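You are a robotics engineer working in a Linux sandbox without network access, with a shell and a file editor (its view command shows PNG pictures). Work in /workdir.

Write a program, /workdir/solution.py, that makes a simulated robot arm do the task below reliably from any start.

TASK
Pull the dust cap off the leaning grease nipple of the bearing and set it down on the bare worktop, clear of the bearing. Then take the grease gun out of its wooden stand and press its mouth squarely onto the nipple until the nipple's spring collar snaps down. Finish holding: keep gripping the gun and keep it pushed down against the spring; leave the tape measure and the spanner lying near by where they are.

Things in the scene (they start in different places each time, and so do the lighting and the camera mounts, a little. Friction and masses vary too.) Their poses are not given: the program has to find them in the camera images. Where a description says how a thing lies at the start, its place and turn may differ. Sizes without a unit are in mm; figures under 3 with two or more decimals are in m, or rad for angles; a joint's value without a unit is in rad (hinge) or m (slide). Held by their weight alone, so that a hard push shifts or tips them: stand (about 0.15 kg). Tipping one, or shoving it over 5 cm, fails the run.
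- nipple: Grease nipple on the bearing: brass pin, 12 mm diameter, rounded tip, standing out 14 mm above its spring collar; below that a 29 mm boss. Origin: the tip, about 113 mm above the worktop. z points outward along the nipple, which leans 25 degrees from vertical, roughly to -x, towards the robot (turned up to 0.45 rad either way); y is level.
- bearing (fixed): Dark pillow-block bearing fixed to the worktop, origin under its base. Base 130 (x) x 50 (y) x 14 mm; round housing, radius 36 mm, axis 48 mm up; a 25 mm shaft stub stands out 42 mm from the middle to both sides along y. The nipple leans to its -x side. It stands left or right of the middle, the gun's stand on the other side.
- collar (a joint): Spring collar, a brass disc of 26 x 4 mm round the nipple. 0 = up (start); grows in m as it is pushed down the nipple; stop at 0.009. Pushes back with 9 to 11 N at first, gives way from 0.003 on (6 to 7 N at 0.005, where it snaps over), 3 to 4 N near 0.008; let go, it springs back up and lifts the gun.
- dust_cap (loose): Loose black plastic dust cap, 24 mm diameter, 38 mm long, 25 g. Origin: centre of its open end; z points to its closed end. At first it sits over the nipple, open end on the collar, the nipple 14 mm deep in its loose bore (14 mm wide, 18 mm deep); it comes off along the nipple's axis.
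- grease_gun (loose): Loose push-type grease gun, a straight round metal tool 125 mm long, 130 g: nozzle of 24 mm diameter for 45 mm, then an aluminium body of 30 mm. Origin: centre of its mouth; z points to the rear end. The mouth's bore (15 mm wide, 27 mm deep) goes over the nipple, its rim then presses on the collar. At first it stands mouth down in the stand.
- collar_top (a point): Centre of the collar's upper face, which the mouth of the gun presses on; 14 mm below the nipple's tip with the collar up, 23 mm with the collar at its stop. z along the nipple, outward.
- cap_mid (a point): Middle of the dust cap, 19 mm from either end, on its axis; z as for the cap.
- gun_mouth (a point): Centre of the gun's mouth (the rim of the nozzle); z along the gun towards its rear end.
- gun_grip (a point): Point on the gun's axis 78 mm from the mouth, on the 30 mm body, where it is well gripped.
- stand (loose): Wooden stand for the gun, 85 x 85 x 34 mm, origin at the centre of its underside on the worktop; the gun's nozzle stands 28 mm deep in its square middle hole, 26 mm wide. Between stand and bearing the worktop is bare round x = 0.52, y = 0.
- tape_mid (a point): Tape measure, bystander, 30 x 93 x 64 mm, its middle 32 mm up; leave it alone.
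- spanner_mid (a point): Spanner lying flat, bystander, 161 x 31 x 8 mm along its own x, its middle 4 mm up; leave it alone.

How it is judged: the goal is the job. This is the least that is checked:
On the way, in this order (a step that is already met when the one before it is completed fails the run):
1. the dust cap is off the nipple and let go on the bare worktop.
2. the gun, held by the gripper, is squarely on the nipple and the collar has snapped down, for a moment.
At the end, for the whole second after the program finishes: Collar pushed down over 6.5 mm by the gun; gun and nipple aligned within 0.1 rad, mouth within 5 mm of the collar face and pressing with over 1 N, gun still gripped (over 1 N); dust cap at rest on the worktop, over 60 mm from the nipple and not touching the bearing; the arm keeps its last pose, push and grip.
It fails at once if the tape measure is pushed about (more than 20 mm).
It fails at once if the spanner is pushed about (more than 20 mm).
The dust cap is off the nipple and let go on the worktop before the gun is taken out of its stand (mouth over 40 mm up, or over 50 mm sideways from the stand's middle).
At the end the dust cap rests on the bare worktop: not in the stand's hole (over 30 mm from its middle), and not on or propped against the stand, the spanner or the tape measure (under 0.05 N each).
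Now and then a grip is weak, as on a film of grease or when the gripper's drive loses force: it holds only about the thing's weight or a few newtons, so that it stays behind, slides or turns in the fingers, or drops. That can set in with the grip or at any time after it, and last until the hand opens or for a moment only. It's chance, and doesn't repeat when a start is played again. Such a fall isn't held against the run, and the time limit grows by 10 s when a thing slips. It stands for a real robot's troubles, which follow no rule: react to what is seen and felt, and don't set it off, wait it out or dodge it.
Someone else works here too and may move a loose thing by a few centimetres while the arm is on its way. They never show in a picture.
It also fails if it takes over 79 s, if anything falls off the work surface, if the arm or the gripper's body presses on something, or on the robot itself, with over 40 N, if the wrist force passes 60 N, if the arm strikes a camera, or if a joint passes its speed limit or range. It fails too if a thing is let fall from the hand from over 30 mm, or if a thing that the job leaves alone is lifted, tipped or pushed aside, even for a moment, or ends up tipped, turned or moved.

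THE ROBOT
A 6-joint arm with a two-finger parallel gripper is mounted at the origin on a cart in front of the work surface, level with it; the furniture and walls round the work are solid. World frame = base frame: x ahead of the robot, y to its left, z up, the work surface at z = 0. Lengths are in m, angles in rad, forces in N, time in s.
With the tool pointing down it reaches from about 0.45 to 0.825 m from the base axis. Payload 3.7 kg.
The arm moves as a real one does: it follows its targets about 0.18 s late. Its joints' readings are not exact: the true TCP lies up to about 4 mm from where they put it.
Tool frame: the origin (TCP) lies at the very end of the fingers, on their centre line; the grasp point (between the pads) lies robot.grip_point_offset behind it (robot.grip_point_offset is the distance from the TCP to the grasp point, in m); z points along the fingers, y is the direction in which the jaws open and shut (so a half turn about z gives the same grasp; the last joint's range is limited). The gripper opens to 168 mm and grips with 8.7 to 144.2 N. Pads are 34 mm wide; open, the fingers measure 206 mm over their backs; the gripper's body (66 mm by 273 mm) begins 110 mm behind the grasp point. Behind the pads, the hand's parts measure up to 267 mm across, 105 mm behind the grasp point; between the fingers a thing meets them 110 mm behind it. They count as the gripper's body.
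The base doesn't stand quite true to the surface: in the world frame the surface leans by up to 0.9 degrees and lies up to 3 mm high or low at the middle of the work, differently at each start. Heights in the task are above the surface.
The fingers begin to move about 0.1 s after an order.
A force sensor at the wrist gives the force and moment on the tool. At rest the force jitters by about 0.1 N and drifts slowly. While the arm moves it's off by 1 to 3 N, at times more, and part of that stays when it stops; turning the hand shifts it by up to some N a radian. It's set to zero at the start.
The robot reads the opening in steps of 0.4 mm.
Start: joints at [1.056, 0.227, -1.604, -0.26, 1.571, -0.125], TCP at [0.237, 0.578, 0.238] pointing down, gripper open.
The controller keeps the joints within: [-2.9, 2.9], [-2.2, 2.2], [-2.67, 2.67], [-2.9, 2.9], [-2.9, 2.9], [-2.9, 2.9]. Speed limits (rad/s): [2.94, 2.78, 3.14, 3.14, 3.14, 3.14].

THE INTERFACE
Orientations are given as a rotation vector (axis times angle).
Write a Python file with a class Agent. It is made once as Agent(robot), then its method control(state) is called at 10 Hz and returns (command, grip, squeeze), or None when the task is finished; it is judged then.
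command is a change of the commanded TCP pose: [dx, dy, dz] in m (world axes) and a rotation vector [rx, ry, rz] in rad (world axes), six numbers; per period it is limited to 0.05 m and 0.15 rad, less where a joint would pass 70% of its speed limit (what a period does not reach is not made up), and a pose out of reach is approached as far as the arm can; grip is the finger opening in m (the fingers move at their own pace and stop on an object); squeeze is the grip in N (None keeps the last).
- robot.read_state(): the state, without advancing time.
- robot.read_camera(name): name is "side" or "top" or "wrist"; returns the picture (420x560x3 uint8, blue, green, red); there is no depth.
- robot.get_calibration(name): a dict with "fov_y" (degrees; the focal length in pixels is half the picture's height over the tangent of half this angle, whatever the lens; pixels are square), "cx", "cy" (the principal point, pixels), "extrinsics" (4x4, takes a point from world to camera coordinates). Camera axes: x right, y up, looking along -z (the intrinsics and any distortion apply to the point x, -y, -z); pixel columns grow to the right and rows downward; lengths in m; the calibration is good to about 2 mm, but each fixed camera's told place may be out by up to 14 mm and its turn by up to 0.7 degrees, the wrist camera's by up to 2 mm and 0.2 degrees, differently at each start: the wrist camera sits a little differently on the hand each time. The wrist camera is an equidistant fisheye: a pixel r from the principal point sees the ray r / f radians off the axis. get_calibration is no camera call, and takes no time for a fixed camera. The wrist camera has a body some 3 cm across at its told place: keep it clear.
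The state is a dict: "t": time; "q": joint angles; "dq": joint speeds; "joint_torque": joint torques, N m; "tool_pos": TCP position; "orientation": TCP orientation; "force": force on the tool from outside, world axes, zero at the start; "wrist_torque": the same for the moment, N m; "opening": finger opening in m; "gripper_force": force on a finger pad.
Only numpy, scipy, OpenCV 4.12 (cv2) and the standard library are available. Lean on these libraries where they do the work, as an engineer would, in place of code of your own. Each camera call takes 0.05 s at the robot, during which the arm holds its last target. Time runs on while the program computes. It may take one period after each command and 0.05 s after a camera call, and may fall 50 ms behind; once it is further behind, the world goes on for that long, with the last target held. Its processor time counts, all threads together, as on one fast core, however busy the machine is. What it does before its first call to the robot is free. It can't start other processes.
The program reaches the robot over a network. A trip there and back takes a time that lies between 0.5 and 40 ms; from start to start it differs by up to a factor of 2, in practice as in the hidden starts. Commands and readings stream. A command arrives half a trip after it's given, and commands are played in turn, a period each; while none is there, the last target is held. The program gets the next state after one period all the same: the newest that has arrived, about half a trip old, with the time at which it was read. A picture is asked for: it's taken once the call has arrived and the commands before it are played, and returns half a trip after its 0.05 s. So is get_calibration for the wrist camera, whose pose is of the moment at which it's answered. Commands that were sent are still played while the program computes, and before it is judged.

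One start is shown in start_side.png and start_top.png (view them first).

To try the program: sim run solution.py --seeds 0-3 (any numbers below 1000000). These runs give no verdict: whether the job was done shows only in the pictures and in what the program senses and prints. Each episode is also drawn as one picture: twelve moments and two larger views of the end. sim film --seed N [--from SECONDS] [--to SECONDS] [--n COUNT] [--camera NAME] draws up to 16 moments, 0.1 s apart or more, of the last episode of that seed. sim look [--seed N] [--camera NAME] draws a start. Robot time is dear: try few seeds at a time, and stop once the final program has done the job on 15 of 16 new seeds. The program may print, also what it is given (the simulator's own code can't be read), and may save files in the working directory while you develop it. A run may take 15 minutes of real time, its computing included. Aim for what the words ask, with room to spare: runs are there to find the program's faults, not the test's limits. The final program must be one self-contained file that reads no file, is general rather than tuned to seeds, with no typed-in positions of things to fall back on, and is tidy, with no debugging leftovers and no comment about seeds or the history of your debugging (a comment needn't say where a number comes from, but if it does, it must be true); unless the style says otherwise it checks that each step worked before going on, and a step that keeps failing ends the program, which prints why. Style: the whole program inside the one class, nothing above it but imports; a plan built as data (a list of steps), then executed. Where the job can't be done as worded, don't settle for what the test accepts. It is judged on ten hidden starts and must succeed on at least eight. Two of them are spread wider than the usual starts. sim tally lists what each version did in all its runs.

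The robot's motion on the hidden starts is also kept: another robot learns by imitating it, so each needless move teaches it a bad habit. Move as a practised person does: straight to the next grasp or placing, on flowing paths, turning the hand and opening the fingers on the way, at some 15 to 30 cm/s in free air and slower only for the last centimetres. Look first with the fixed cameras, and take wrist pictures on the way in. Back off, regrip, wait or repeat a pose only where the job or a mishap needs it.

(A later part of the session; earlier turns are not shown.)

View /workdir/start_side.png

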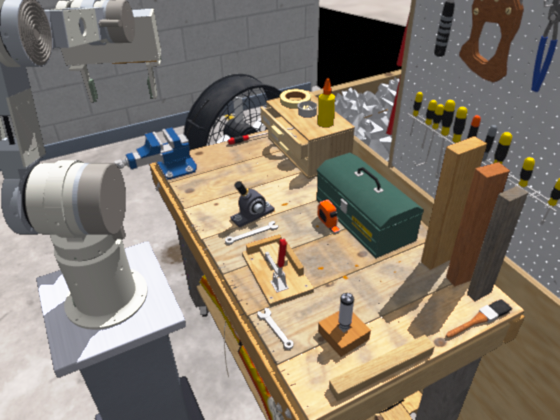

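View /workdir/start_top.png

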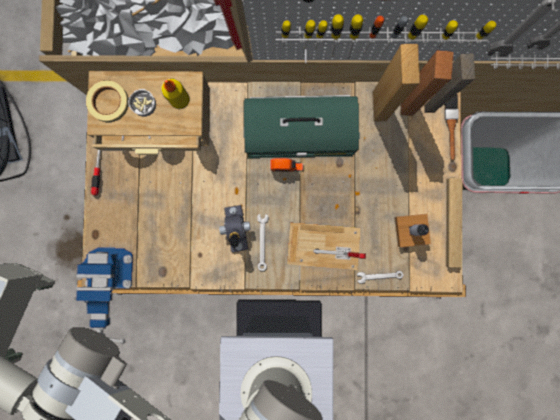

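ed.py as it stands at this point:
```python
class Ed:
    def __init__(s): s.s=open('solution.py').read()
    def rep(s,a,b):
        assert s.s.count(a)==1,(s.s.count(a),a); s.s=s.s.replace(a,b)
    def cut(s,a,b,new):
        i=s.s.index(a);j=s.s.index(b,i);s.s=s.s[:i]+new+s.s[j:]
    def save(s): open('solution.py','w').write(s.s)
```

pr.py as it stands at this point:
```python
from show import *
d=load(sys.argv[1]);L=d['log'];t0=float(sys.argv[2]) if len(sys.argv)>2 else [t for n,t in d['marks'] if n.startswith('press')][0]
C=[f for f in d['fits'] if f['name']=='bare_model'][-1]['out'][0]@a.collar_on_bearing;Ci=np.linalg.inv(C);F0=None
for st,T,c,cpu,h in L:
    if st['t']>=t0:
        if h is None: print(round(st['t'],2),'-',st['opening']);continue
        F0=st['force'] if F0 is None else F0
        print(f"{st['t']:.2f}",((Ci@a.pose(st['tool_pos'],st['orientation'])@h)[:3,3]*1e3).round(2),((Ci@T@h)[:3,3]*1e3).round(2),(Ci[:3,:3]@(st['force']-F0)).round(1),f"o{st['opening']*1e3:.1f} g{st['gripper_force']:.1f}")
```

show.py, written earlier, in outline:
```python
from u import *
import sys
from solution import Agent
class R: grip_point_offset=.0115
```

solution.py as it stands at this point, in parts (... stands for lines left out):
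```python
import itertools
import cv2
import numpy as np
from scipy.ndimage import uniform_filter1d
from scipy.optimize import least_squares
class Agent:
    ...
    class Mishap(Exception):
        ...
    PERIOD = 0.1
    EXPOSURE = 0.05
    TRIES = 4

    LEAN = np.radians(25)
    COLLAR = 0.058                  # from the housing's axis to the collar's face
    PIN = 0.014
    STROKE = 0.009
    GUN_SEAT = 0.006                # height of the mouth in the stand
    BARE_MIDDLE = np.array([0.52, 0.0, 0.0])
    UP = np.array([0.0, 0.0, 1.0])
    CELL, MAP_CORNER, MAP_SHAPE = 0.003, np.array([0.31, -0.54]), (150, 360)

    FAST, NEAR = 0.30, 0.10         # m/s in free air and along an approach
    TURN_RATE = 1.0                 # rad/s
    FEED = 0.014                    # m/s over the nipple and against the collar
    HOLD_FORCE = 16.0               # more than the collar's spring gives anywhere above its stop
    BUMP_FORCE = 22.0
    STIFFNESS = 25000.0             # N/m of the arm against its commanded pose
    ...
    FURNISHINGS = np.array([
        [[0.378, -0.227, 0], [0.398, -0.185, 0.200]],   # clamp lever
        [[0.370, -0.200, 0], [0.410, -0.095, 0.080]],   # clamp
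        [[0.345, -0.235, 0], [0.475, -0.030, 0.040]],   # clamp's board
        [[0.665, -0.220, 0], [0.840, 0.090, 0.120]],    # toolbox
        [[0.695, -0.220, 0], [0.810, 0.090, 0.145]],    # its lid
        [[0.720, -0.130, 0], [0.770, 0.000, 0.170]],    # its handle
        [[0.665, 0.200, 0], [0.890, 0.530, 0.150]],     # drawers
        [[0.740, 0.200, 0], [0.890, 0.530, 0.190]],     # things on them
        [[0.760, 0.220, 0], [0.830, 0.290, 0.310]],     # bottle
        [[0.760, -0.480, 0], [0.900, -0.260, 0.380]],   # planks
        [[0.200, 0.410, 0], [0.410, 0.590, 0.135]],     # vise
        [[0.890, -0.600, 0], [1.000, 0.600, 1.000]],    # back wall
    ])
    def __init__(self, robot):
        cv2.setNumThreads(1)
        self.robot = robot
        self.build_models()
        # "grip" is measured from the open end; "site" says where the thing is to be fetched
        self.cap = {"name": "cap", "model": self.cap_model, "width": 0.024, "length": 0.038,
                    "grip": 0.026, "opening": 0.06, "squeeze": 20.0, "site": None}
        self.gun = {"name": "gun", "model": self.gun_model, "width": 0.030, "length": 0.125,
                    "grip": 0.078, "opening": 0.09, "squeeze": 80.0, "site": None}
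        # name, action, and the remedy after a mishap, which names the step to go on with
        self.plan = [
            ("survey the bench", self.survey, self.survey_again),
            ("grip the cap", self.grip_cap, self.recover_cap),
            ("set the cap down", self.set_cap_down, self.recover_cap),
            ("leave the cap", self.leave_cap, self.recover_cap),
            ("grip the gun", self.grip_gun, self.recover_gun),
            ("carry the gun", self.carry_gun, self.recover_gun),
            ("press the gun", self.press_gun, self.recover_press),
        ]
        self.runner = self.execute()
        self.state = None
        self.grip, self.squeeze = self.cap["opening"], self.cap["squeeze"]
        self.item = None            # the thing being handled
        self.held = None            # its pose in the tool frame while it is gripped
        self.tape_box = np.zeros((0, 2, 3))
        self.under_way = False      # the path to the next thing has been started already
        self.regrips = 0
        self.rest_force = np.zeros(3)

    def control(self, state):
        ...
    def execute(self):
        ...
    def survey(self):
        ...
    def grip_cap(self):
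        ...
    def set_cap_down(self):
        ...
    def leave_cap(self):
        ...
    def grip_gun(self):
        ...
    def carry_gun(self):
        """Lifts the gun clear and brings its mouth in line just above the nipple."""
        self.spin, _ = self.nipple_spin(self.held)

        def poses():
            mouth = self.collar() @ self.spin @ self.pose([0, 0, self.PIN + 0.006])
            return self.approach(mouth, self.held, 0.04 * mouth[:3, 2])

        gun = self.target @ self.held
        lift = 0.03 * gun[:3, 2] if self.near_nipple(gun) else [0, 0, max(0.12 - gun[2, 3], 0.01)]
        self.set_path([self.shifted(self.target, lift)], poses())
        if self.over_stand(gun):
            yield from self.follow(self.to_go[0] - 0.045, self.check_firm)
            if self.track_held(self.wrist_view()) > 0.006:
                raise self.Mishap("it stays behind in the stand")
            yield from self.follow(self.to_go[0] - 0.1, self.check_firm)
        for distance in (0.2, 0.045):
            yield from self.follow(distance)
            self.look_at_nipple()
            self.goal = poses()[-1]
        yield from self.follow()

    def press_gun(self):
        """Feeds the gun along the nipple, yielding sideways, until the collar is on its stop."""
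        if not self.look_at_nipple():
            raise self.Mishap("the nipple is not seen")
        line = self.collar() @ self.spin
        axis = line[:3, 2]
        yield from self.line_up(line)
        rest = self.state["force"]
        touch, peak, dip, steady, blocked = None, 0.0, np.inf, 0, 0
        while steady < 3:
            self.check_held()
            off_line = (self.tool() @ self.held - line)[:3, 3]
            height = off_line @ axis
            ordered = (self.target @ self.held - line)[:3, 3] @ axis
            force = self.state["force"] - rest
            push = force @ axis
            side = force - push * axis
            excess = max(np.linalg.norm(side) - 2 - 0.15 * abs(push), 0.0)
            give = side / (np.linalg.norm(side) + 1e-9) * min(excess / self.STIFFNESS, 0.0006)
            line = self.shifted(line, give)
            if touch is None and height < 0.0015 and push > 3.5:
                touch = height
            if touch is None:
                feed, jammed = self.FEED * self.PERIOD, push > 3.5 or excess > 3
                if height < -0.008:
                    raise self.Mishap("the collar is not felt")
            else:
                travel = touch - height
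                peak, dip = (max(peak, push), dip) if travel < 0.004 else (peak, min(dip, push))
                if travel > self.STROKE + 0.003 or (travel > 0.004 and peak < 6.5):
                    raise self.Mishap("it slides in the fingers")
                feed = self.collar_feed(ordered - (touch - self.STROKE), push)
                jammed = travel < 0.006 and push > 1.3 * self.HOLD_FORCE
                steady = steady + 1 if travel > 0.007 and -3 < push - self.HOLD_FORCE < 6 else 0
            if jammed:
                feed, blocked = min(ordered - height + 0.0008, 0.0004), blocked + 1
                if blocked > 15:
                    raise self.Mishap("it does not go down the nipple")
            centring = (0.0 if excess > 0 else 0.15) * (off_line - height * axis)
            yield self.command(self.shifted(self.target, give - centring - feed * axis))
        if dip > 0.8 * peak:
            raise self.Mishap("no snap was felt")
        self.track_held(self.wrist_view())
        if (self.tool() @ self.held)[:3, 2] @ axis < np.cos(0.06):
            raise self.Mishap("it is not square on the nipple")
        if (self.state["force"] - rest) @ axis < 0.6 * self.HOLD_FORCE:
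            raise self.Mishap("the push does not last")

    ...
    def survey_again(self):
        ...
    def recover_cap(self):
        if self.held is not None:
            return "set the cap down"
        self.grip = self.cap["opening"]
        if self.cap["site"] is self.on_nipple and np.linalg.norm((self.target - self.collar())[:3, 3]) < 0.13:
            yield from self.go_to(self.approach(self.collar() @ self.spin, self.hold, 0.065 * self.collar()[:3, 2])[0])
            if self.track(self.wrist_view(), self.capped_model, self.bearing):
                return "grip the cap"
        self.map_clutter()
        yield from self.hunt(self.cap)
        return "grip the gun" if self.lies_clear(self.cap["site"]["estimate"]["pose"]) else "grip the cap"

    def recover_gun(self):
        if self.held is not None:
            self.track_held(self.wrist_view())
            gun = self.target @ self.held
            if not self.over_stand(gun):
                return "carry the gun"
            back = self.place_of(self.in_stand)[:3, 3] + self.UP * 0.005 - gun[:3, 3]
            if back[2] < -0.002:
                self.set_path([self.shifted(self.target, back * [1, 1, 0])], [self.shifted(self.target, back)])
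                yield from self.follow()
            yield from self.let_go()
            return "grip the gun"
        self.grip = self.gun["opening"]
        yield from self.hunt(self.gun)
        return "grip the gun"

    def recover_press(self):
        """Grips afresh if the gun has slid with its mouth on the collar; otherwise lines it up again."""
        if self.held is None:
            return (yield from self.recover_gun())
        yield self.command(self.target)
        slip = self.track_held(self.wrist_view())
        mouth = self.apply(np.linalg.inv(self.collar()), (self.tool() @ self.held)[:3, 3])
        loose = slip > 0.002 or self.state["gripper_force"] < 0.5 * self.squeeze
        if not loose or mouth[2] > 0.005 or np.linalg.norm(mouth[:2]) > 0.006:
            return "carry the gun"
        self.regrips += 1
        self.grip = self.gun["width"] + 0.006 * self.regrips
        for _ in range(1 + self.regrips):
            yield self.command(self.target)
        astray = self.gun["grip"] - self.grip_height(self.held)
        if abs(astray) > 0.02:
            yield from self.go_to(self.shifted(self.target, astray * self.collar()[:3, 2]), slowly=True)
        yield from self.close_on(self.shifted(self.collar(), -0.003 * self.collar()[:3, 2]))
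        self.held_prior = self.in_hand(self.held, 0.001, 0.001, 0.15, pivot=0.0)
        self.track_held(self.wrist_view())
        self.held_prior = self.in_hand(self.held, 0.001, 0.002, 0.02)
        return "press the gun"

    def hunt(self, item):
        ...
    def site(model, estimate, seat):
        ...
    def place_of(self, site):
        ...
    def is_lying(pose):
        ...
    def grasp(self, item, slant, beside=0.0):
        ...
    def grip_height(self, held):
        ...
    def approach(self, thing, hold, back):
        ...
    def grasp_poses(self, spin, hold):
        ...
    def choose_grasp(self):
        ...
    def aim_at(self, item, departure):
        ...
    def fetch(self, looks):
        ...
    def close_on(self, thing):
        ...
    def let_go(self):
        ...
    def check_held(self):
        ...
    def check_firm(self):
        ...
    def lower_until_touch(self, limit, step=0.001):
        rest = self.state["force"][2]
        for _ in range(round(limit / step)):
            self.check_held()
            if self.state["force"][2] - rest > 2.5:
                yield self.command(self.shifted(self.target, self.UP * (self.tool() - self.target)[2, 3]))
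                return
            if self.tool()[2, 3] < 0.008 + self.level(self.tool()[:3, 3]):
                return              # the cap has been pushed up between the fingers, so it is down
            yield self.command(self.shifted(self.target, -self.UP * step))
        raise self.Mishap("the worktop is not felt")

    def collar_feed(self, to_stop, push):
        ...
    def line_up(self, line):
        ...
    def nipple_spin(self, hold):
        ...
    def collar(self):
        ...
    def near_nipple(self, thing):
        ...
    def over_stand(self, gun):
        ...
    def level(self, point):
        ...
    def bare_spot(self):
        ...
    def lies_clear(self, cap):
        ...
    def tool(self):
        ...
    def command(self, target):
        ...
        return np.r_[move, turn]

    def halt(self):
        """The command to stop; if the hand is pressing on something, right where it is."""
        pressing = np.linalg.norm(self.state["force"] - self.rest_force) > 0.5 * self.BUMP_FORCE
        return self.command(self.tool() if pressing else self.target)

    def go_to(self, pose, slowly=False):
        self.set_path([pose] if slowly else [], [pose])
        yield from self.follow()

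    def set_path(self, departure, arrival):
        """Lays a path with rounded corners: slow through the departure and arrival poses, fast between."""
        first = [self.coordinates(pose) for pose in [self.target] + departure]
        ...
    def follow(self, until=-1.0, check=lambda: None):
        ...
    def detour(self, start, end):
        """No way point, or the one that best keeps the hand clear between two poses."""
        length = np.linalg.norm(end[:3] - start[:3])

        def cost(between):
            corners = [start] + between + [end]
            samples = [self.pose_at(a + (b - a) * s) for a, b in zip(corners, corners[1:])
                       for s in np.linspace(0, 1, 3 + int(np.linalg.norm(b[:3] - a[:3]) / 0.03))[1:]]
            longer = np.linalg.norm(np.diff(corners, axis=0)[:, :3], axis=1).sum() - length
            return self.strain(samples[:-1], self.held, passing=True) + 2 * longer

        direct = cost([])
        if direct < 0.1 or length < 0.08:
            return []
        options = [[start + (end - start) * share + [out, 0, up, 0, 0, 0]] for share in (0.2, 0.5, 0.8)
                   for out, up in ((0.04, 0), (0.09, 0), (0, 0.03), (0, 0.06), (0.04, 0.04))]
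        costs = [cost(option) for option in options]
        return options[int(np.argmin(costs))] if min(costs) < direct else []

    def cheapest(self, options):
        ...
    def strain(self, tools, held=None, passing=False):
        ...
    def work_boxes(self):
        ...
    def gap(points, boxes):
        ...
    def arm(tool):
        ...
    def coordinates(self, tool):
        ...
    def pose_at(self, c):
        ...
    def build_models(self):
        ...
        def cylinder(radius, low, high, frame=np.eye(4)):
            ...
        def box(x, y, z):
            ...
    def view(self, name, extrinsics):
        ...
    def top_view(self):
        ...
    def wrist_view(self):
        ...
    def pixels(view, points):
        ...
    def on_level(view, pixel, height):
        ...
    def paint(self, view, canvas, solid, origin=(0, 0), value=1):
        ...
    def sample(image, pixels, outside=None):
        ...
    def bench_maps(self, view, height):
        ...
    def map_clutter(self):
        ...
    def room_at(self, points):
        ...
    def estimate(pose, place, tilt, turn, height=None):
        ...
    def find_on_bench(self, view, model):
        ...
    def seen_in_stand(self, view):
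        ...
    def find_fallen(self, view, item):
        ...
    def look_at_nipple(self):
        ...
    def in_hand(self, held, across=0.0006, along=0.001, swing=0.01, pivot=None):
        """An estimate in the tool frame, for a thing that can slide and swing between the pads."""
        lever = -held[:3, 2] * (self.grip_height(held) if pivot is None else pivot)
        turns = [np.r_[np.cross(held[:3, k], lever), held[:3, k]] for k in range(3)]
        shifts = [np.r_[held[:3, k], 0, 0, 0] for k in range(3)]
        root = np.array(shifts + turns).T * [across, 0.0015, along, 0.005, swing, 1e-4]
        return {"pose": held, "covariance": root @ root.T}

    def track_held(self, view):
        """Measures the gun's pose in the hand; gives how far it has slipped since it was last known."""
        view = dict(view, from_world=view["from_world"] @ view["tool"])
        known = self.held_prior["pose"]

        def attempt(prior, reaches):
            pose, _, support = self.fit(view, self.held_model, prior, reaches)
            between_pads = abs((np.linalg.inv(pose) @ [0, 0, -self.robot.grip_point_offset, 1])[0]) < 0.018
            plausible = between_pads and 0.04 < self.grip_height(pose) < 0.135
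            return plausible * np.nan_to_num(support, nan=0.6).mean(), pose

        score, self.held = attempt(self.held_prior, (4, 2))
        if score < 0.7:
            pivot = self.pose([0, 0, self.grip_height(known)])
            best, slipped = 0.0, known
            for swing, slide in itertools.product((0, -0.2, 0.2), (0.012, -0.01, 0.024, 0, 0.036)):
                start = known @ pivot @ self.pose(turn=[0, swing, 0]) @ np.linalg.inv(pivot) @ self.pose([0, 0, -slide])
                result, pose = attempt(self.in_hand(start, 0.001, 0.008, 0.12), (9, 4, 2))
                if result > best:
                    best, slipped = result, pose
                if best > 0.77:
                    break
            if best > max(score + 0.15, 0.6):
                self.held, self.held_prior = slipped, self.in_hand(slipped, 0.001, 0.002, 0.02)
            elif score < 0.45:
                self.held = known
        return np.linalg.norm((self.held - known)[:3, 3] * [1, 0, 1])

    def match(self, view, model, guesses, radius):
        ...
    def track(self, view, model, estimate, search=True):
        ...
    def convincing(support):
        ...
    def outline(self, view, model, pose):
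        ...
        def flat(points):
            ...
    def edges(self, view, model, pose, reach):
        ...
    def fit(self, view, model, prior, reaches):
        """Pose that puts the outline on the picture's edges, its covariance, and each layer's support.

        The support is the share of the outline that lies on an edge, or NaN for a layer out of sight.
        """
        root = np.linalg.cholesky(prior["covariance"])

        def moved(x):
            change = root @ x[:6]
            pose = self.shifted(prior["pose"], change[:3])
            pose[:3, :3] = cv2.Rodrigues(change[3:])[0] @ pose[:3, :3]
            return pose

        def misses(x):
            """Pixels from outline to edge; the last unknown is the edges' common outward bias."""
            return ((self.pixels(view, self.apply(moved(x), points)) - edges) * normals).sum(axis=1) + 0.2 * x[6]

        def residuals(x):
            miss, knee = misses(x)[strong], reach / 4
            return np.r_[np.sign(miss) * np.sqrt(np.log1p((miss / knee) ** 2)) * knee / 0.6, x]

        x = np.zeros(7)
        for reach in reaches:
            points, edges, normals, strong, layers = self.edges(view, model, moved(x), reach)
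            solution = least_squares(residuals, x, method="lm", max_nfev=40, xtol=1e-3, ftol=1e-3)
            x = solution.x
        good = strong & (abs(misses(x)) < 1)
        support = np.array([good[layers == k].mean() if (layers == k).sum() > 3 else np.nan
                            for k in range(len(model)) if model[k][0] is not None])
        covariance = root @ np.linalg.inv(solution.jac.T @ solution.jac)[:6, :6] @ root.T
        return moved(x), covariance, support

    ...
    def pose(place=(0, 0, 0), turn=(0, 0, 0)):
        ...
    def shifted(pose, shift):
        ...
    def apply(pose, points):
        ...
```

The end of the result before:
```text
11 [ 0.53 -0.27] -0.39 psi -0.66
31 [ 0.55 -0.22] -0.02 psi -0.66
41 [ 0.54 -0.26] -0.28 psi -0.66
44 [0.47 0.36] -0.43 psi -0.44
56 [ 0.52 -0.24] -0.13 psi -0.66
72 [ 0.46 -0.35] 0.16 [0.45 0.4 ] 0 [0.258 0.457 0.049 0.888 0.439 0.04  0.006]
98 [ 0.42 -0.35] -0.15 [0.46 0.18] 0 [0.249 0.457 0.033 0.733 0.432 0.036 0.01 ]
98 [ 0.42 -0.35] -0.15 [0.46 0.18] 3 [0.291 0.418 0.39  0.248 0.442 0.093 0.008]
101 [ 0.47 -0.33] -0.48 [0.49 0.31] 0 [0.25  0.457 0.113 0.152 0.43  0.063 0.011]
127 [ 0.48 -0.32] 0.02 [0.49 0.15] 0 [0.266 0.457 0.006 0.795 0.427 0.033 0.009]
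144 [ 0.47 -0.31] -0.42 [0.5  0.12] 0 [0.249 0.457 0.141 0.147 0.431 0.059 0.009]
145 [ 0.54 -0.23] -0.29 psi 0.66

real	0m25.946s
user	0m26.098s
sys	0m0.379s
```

```bash
cd /workdir; python3 - <<'E'
from ed import *
e=Ed()
e.rep("samples = [self.pose_at(a + (b - a) * s) for a, b","samples = [self.pose_at(a + (b - a) * s - sag) for a, b")
e.rep('''        length = np.linalg.norm(end[:3] - start[:3])
''','''        length = np.linalg.norm(end[:3] - start[:3])
        sag = np.array([0, 0, 0.01, 0, 0, 0])       # rounding the corners lowers the path
''')
e.save()
E
mk(){ cat dev.py > dev_$1.py; cat >> dev_$1.py <<E
    F=$2
    done=set()
    def tamper(s,c):
        if c is None: return c
        n,t0=s.marks[-1];dt=s.state['t']-t0;first=sum(m[0]==n for m in s.marks)==1;g=c[1]
        if n=='set the cap down' and first:
            if 'capstay' in s.F and dt<.75: g=.026
            if 'capdrop' in s.F and s.F['capdrop']<dt<s.F['capdrop']+.25: g=.04
        if n=='carry the gun' and first and 'gundrop' in s.F and s.F['gundrop']<dt<s.F['gundrop']+.3 and s.held is not None: g=.045
        if 'press' in s.F and 'p' not in s.done:
            if n=='press the gun' and dt>s.F['press']: s.done.add('on')
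            if 'on' in s.done:
                if g>.03: s.done.add('p')
                else: g=.02985
        return c[0],g,c[2]
E
}; declare -f mk > mk.sh
mk a "dict(capstay=1,press=1.0)"; mk b "dict(capdrop=1.0,gundrop=2.0)"
sim run dev_a.py --seeds 5;  sim run dev_b.py --seeds 6
```

```text
seed 5: ran (29.71 s, 0.27 s of it while the program computed)
  peaks (forces smoothed over 0.04 s; joint_speed as a share of its limit): {'wrist_N': 27.57, 'joint_speed': 0.32}
  printed:
    6.3 s, set the cap down: it slipped out of the fingers
    25.5 s, press the gun: it slides in the fingers
    done: the cap is on the worktop and the gun holds the collar down
    log 6 [('survey the bench', 0.0), ('grip the cap', 0.0), ('set the cap down', 5.3), ('grip the cap', 7.5), ('set the cap down', 9.6), ('leave the cap', 14.3), ('grip the gun', 14.9), ('carry the gun', 17.5), ('press the gun', 21.3), ('press the gun', 26.4)] max cpu 0.16
seed 5 drawn, picture: /workdir/pics/film_9_5.png
1 run
seed 6: ran (29.6 s, 0.65 s of it while the program computed)
  peaks (forces smoothed over 0.04 s; joint_speed as a share of its limit): {'wrist_N': 9.22, 'joint_speed': 0.35}
  printed:
    4.8 s, set the cap down: it slipped out of the fingers
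    11.9 s, carry the gun: it slipped out of the fingers
    18.1 s, carry the gun: the gun is nowhere to be seen
    23.1 s, carry the gun: the gun is nowhere to be seen
    28.1 s, carry the gun: the gun is nowhere to be seen
    giving up: 'carry the gun' failed 4 times
    log 7 [('survey the bench', 0.0), ('grip the cap', 0.0), ('set the cap down', 3.2), ('grip the gun', 6.0), ('carry the gun', 9.2)] max cpu 0.26
seed 6 drawn, picture: /workdir/pics/film_10_6.png
1 run
```

```bash
cd /workdir; python3 pr.py 6 23.2; python3 show.py 6 14; cp a.png a0.png;  python3 show.py 7 | tail -20; python3 -c "
from show import *
d=load(7);I=d['ims'];print(len(I));cv2.imwrite('a.png',np.vstack([np.hstack([I[4],I[-10],I[-9]]),np.hstack([I[-8],I[-7],I[-1]])]))"
```

View /workdir/a0.png

View /workdir/a.png

```text
23.21 [-0.03  0.29  1.52] [-0.61 -0.11 -3.31] [0. 0. 0.] o29.9 g2.7
23.31 [-0.03  0.27  0.12] [-0.6  -0.12 -4.71] [-0.9  0.  -0.1] o29.9 g2.7
23.41 [-0.03  0.26 -1.28] [-0.6  -0.13 -6.11] [ 0.3 -0.3  0. ] o29.9 g2.7
23.51 [-0.03  0.25 -2.68] [-0.6  -0.13 -7.51] [-0.   0.1 -0.1] o29.9 g2.7
23.61 [ 0.1   0.17 -4.01] [-0.62 -0.12 -8.91] [-0.3 -0.7  5.8] o29.9 g2.6
23.71 [ 0.65 -0.24 -5.03] [ -0.72  -0.06 -10.31] [-0.7 -0.2  6.2] o29.9 g2.6
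23.81 [ 0.52 -0.17 -6.47] [ -0.8    0.   -11.71] [ 0.3 -1.1  5.4] o29.9 g2.5
23.91 [ 0.32 -0.03 -8.01] [ -0.85   0.04 -13.01] [ 0.8 -0.3  6.3] o29.9 g2.6
24.01 [ 0.13  0.14 -9.52] [ -0.87   0.05 -13.31] [ 0.6 -0.7  6.5] o29.9 g2.6
24.11 [ -0.03   0.28 -10.93] [ -0.87   0.04 -13.61] [ 1.1 -1.   6.2] o29.9 g2.7
24.21 [ -0.24   0.46 -12.02] [ -0.84   0.01 -13.91] [ 1.  -0.6  6.4] o29.9 g2.7
24.31 [ -0.26   0.45 -12.51] [ -0.8   -0.03 -14.21] [ 1.1 -0.5  6.2] o29.9 g2.7
24.41 [ -0.17   0.35 -12.76] [ -0.78  -0.05 -14.51] [ 0.9 -0.5  6.2] o29.9 g2.6
24.51 [ -0.13   0.29 -13.05] [ -0.76  -0.06 -14.81] [ 0.7 -0.5  6.1] o29.9 g2.6
24.61 [ -0.14   0.29 -13.39] [ -0.74  -0.07 -15.11] [ 0.8 -0.3  5.9] o29.9 g2.7
24.71 [ -0.16   0.3  -13.74] [ -0.72  -0.08 -15.41] [ 1.  -0.4  6.2] o29.9 g2.7
24.81 [ -0.16   0.29 -14.06] [ -0.7   -0.09 -15.71] [ 1.2 -0.6  6. ] o29.9 g2.7
24.91 [ -0.15   0.29 -14.37] [ -0.68  -0.1  -16.01] [ 1.1 -0.5  5.7] o29.9 g2.7
25.01 [ -0.14   0.28 -14.67] [ -0.66  -0.11 -16.31] [ 1.  -0.5  6.1] o29.9 g2.6
25.11 [ -0.12   0.27 -14.97] [ -0.65  -0.12 -16.61] [ 1.5 -0.6  5.8] o29.9 g2.6
25.21 [ -0.11   0.26 -15.28] [ -0.63  -0.13 -16.91] [ 1.4 -0.7  5.8] o29.9 g2.6
25.31 [ -0.11   0.25 -15.58] [ -0.62  -0.13 -17.21] [ 1.  -0.7  5.9] o29.9 g2.6
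25.41 [ -0.09   0.23 -15.88] [ -0.61  -0.13 -17.51] [ 1.  -0.3  6.2] o29.9 g2.6
25.51 [ -0.08   0.23 -16.18] [ -0.61  -0.13 -17.51] [ 1.1 -0.5  6.1] o29.9 g2.6
25.61 [ -0.08   0.22 -16.48] [ -0.61  -0.13 -17.51] [ 0.9 -0.3  6.2] o29.9 g2.6
25.71 [-0.13  0.39 -3.15] [-0.63 -0.01 -3.96] [ 1.2 -0.2  6.4] o29.9 g2.6
25.88 [-0.1   0.35 -3.18] [-0.63 -0.01 -3.96] [ 0.9 -0.5  6.5] o29.9 g2.6
25.98 - 0.034034
26.08 - 0.035904
26.18 - 0.029546
26.28 [-0.46  0.37  2.78] [-0.    0.    2.43] [ 0.4 -0.5  2.1] o28.8 g80.0
26.54 [-0.46  0.37  2.78] [ 0.07 -0.06  1.03] [ 0.5 -0.5  2.5] o28.8 g80.0
26.64 [-0.49  0.54  2.76] [ 0.14 -0.14 -0.37] [-0.5 -2.1  2.2] o28.8 g80.0
26.74 [0.06 0.25 2.53] [ 0.13 -0.17  1.73] [-1.7 -0.4 10.5] o28.8 g80.0
26.84 [0.27 0.34 1.58] [ 0.09 -0.22  1.33] [-0.8 -2.1 10.7] o28.8 g80.0
26.94 [0.31 0.25 1.3 ] [ 0.05 -0.26 -0.07] [-1.3 -1.3 10.4] o28.8 g80.0
27.04 [0.28 0.3  1.34] [ 0.   -0.31 -1.47] [-1.1 -1.7  9.9] o28.8 g80.0
27.14 [0.29 0.27 1.3 ] [-0.04 -0.35 -2.87] [-1.  -0.8 10.7] o28.8 g80.0
27.24 [0.43 0.08 0.62] [-0.1  -0.36 -4.27] [-2.1  0.4 10.6] o28.8 g80.0
27.34 [ 0.5   0.   -0.68] [-0.18 -0.36 -5.67] [-1.2  1.1  9.1] o28.8 g80.0
27.44 [ 0.56 -0.07 -2.08] [-0.26 -0.35 -7.07] [-1.3  1.   7.2] o28.8 g80.0
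27.54 [ 0.5  -0.05 -3.55] [-0.34 -0.34 -7.7 ] [-0.2  0.5  5.8] o28.8 g80.0
27.64 [ 0.44 -0.01 -5.  ] [-0.4  -0.34 -8.  ] [ 0.3 -0.5  4.3] o28.8 g80.0
27.74 [ 0.24  0.02 -6.2 ] [-0.44 -0.34 -8.3 ] [ 0.6 -1.5  3.2] o28.8 g80.0
27.84 [ 0.48 -0.38 -6.5 ] [-0.51 -0.29 -8.32] [-2.2  1.7 17.2] o28.8 g80.0
27.94 [ 0.64 -0.64 -6.56] [-0.61 -0.19 -8.29] [-2.9  2.4 20.6] o28.8 g80.0
28.04 [ 0.74 -0.8  -6.61] [-0.72 -0.07 -8.23] [-3.4  2.7 23.6] o28.8 g80.0
28.14 [ 0.84 -1.37 -4.08] [-0.62 -0.62 -5.69] [-3.5  2.8 24.8] o28.8 g80.0
14 21.3 held_model [23.1  1.5 65.5] [-0.299 -0.    -0.954] col  [1.   0.93 0.92] [0.3 0.2 0.6]
14 21.3 bare_model [ 447.8 -408.9   -9.3] [-0.003 -0.019  1.   ] col [ 423.4 -406.1   91.2] [1. 1.] [0.4 0.4 1.1]
15 25.7 held_model [22.   1.5 64.3] [-0.3   -0.001 -0.954] col  [0.   0.6  0.27] [0.7 0.2 0.8]
15 25.7 held_model [19.   1.5 52.6] [-0.296  0.001 -0.955] col  [0.87 1.   0.9 ] [0.3 0.2 1.2]
16 26.3 held_model [16.5  1.4 51.5] [-0.307 -0.001 -0.952] col  [0.   1.   0.92] [0.3 0.2 1. ]
16 26.3 held_model [17.6  1.6 46. ] [-0.303  0.001 -0.953] col  [ nan 1.   0.81] [0.4 0.2 1.5]
17 26.4 held_model [17.5  1.6 46.4] [-0.304  0.002 -0.953] col  [ nan 1.   0.85] [0.4 0.2 1.2]
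17 26.4 bare_model [ 447.6 -409.    -9.1] [-0.002 -0.02   1.   ] col [ 423.3 -406.3   91.5] [1. 1.] [0.3 0.3 0.8]
18 28.1 held_model [16.6  1.7 46.6] [-0.291  0.002 -0.957] col  [0.   1.   0.69] [0.4 0.2 1.2]
18 28.1 held_model [17.2  1.8 43.8] [-0.285  0.002 -0.958] col  [ nan 0.92 0.7 ] [0.4 0.2 1.2]
12 14.9 stand_model [ 432.6 -316.    -0. ] [0. 0. 1.] col  [0.   0.41] [0.6 0.5 0.1]
12 14.9 stand_model [636.1  12.6   0. ] [-0. -0.  1.] col  [0.07 0.45] [0.5 0.6 0.1]
13 18.1 stand_model [ 472.1 -324.2   -0. ] [0. 0. 1.] col  [0.06 0.99] [0.3 0.3 0.1]
13 18.1 stand_model [ 472.  -324.5   -1.1] [0.005 0.003 1.   ] col  [0.06 0.99] [0.3 1.1 4.8]
14 18.9 stand_model [ 469.9 -317.     2.7] [ 0.009 -0.012  1.   ] col  [nan nan] [6.9 6.9 7. ]
14 18.9 stand_model [ 536.7 -457.9    2.7] [ 0.009 -0.012  1.   ] col  [nan nan] [8. 8. 3.]
14 18.9 gun_model [466.  208.7  17.1] [-0.999  0.052  0.001] col  [ nan 0.51] [6.4 1.8 2. ]
14 18.9 gun_model [363.4 220.9  18.6] [ 0.989 -0.15   0.001] col  [0.28 0.58] [1.8 1.7 2. ]
15 21.0 stand_model [ 472.1 -324.2   -0. ] [0. 0. 1.] col  [0.1  0.99] [0.3 0.3 0.1]
15 21.0 stand_model [ 472.1 -324.5   -1.2] [0.005 0.003 1.   ] col  [0.1  0.99] [0.4 1.1 4.8]
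16 23.1 stand_model [ 472.1 -324.2   -0. ] [0. 0. 1.] col  [0.1  0.99] [0.3 0.3 0.1]
16 23.1 stand_model [ 472.1 -324.5   -1.1] [0.005 0.003 1.   ] col  [0.1  0.99] [0.3 1.1 4.8]
17 23.9 stand_model [ 469.9 -317.     2.7] [ 0.009 -0.012  1.   ] col  [nan nan] [6.9 6.9 7. ]
17 23.9 stand_model [ 417.2 -346.7    2.7] [ 0.013 -0.009  1.   ] col  [nan nan] [8. 8. 3.]
17 23.9 gun_model [465.7 208.7  17.1] [-0.999  0.052  0.001] col  [ nan 0.51] [6.5 1.8 2. ]
17 23.9 gun_model [362.9 220.9  18.6] [ 0.989 -0.149  0.003] col  [0.33 0.55] [1.8 1.7 2. ]
18 26.0 stand_model [ 472.1 -324.2   -0. ] [0. 0. 1.] col  [0.1  0.99] [0.3 0.4 0.1]
18 26.0 stand_model [ 472.1 -324.5   -1.3] [0.005 0.003 1.   ] col  [0.1  0.99] [0.3 1.1 4.8]
19 28.1 stand_model [ 472.  -324.2   -0. ] [0. 0. 1.] col  [0.03 0.99] [0.3 0.3 0.1]
19 28.1 stand_model [ 471.9 -324.5   -1.1] [0.006 0.003 1.   ] col  [0.03 0.99] [0.3 1.1 4.8]
20
```

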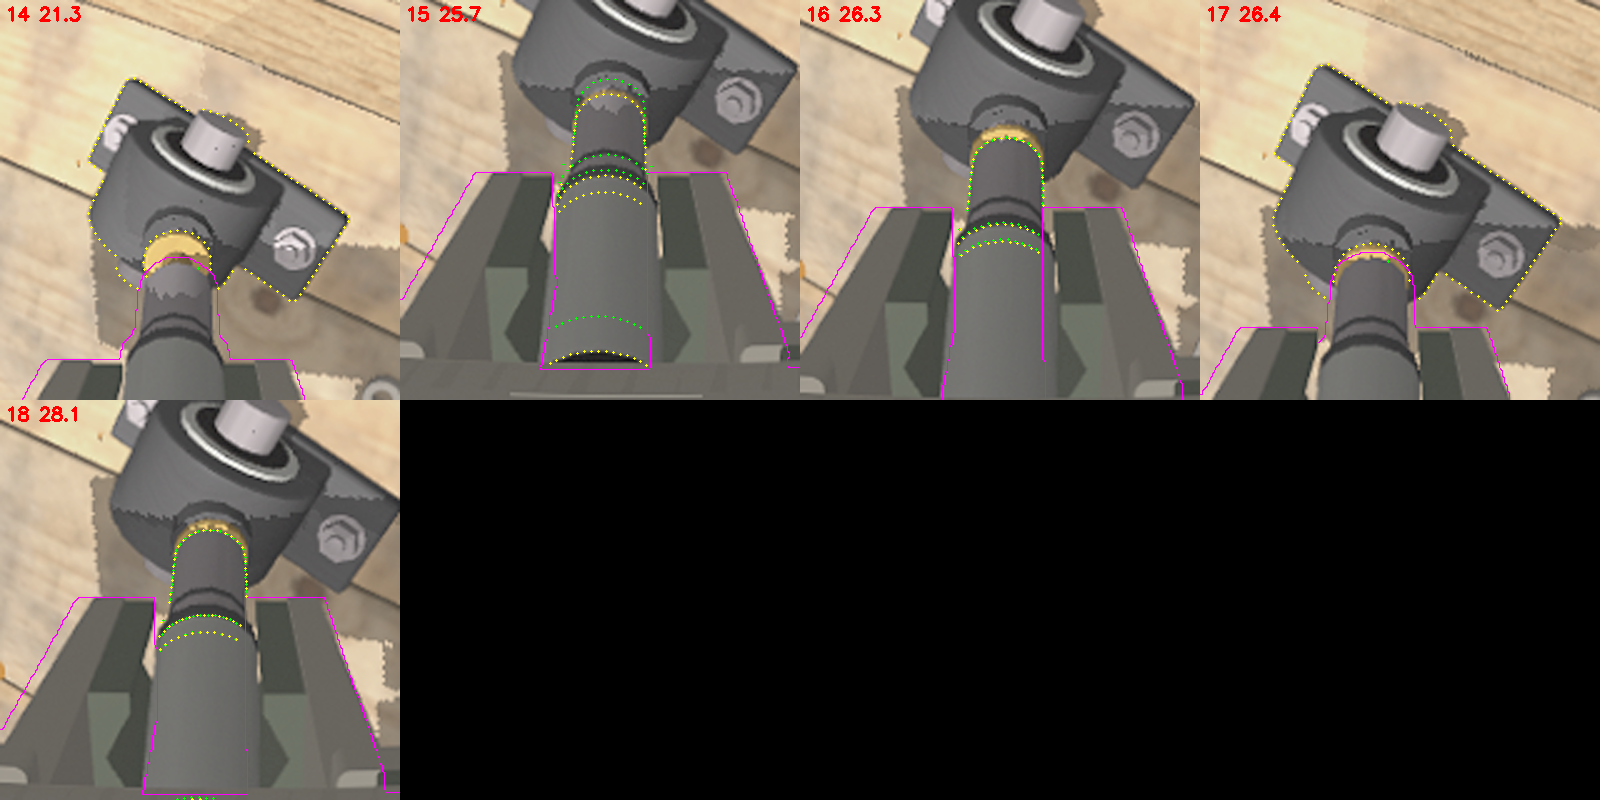

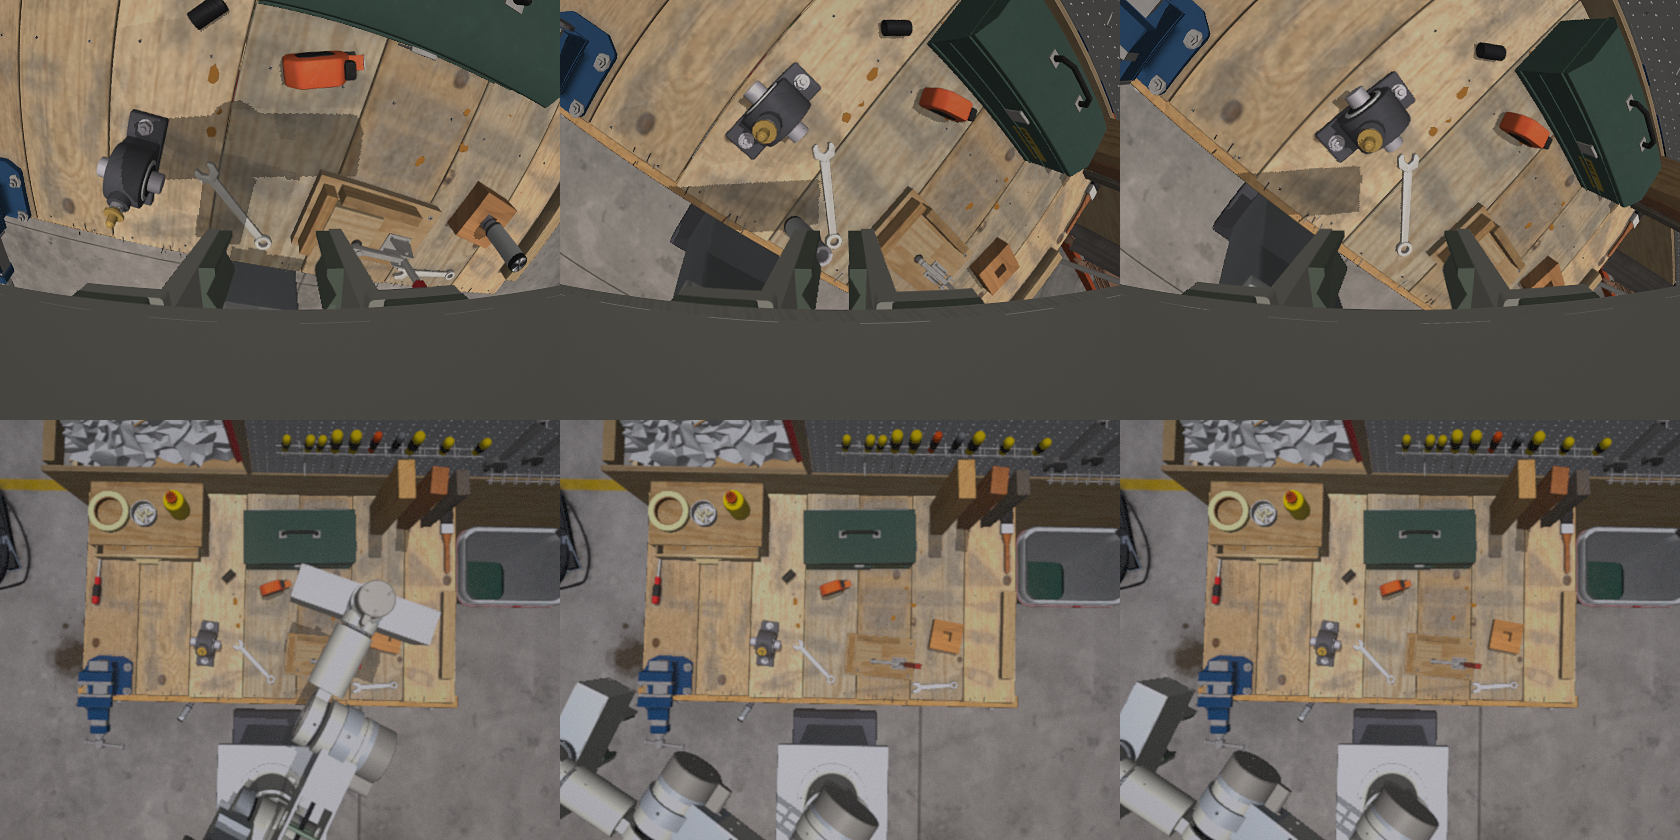

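```bash
cd /workdir; python3 - <<'E'
from ed import *
e=Ed()
e.rep("    STROKE = 0.009\n","    STROKE = 0.009\n    SINK = 0.003                    # the collar is felt this far beyond where the two outlines meet\n")
e.rep('''        yield from self.follow()

    def press_gun''','''        yield from self.follow()
        if not self.look_at_nipple():
            raise self.Mishap("the nipple is not seen")
        self.free_force = self.state["force"]

    def press_gun''')
e.rep('''        if not self.look_at_nipple():
            raise self.Mishap("the nipple is not seen")
        line = self.collar() @ self.spin
''','''        line = self.collar() @ self.spin @ self.pose([0, 0, -self.SINK])
''')
e.rep('''        rest = self.state["force"]
        touch,''','''        touch,''')
e.rep('force = self.state["force"] - rest\n','force = self.state["force"] - self.free_force\n')
e.rep('(self.state["force"] - rest) @ axis','(self.state["force"] - self.free_force) @ axis')
e.rep("height < 0.0015 and push","height < 0.0045 and push")
e.rep("if height < -0.008:","if height < -0.005:")
e.rep("if travel > self.STROKE + 0.003 or (travel > 0.004 and peak < 7.5):".replace("7.5","6.5"),"""snapped = dip < 0.8 * peak
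                if travel > (self.STROKE + 0.003 if snapped else 0.008 if peak > 7.5 else 0.003):""")
e.rep("steady + 1 if travel > 0.007 and","steady + 1 if snapped and travel > 0.007 and")
e.rep('''        if dip > 0.8 * peak:
            raise self.Mishap("no snap was felt")
''','')
e.rep("jammed = travel < 0.006 and push > 1.3 * self.HOLD_FORCE","jammed = (not snapped or travel < 0.007) and push > self.HOLD_FORCE - 2")
e.cut("        mouth = self.apply(np.linalg.inv(self.collar())","    def hunt(",'''        seat = self.collar() @ self.pose([0, 0, -self.SINK])
        mouth = self.apply(np.linalg.inv(seat), (self.tool() @ self.held)[:3, 3])
        loose = slip > 0.002 or self.state["gripper_force"] < 0.5 * self.squeeze
        if not loose or mouth[2] > 0.006 or np.linalg.norm(mouth[:2]) > 0.006:
            return "carry the gun"
        if mouth[2] < -0.002:       # let the collar up first, lest it flick the gun off
            yield from self.go_to(self.shifted(self.target, -mouth[2] * seat[:3, 2]))
        self.regrips += 1
        self.grip = self.gun["width"] + 0.006 * self.regrips
        for _ in range(1 + self.regrips):
            yield self.command(self.target)
        astray = self.gun["grip"] - self.grip_height(np.linalg.inv(self.target) @ seat)
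        if abs(astray) > 0.016:
            yield from self.go_to(self.shifted(self.target, astray * seat[:3, 2]))
        yield from self.close_on(seat)
        self.held_prior = self.in_hand(self.held, 0.0006, 0.0006, 0.12, pivot=0.0)
        self.track_held(self.wrist_view(), search=False)
        self.held_prior = self.in_hand(self.held)
        return "press the gun"

''')
e.rep("def track_held(self, view):","def track_held(self, view, search=True):")
e.rep("score, self.held = attempt(self.held_prior, (4, 2))\n        if score < 0.7:","score, self.held = attempt(self.held_prior, (4, 2) if search else (10, 5, 2))\n        if search and score < 0.65:")
e.rep("self.in_hand(start, 0.001, 0.008, 0.12)","self.in_hand(start, 0.0005, 0.008, 0.12)")
e.rep("self.in_hand(slipped, 0.001, 0.002, 0.02)","self.in_hand(slipped)")
e.rep("(layers == k).sum() > 3 else","(layers == k).sum() > 6 else")
e.rep('''    def go_to(self, pose, slowly=False):
        self.set_path([pose] if slowly else [], [pose])''','''    def go_to(self, pose):
        self.set_path([], [pose])''')
e.rep("        self.rest_force = np.zeros(3)\n","        self.rest_force = np.zeros(3)   # the wrist's reading at the start of the present path\n")
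e.save()
E
. ./mk.sh; mk a "dict(press=2.75)"; mk b "dict(capdrop=1.5,gundrop=1.5)"
cat dev.py > dev_c.py; cat >> dev_c.py <<'E'
    def press_gun(s):
        line=s.collar()@s.spin;yield from s.line_up(line);axis=line[:3,2]
        def P(): return s.apply(np.linalg.inv(line),(s.tool()@s.held)[:3,3])
        for k in range(18):
            p=P();yield s.command(s.shifted(s.target,-.0011*axis-.15*line[:3,:2]@p[:2]))
        for k in range(4): yield s.command(s.target)
        T0=s.target;F0=s.state['force']
        for ax,sg in((0,1),(0,-1),(1,1),(1,-1)):
            d=sg*line[:3,ax]
            for k in range(20):
                yield s.command(s.shifted(s.target,.0003*d))
                if -(s.state['force']-F0)@d>3.0: break
            print('probe',ax,sg,(P()*1e3).round(2).tolist());
            for k in range(4): yield s.command(T0)
E
sim run dev_b.py --seeds 7;  sim run dev_a.py --seeds 8; sim run dev_c.py --seeds 9
```

```text
seed 7: ran (26.56 s, 1.48 s of it while the program computed)
  peaks (forces smoothed over 0.04 s; joint_speed as a share of its limit): {'wrist_N': 12.37, 'joint_speed': 0.41}
  printed:
    7.1 s, set the cap down: it slipped out of the fingers
    13.5 s, carry the gun: it slipped out of the fingers
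    done: the cap is on the worktop and the gun holds the collar down
    log 8 [('survey the bench', 0.0), ('grip the cap', 0.0), ('set the cap down', 5.0), ('grip the gun', 8.3), ('carry the gun', 11.2), ('grip the gun', 14.3), ('carry the gun', 16.7), ('press the gun', 20.4)] max cpu 0.35
seed 7 drawn, picture: /workdir/pics/film_11_7.png
1 run
seed 8: ran (24.47 s)
  peaks (forces smoothed over 0.04 s; joint_speed as a share of its limit): {'wrist_N': 25.57, 'joint_speed': 0.34}
  printed:
    18.7 s, press the gun: it slides in the fingers
    done: the cap is on the worktop and the gun holds the collar down
    log 9 [('survey the bench', 0.0), ('grip the cap', 0.0), ('set the cap down', 3.1), ('leave the cap', 7.0), ('grip the gun', 7.6), ('carry the gun', 10.6), ('press the gun', 14.5), ('press the gun', 20.4)] max cpu 0.08
seed 8 drawn, picture: /workdir/pics/film_12_8.png
1 run
seed 9: ran (29.91 s, 0.06 s of it while the program computed)
  peaks (forces smoothed over 0.04 s; joint_speed as a share of its limit): {'wrist_N': 31.49, 'joint_speed': 0.25}
  printed:
    probe 0 1 [5.42, -0.02, 1.99]
    probe 0 -1 [-5.38, -0.01, 1.99]
    probe 1 1 [0.02, 5.4, 1.99]
    probe 1 -1 [0.02, -5.42, 1.99]
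    done: the cap is on the worktop and the gun holds the collar down
    log 10 [('survey the bench', 0.0), ('grip the cap', 0.0), ('set the cap down', 4.8), ('leave the cap', 8.7), ('grip the gun', 9.3), ('carry the gun', 12.6), ('press the gun', 16.6)] max cpu 0.08
seed 9 drawn, picture: /workdir/pics/film_13_9.png
1 run
```

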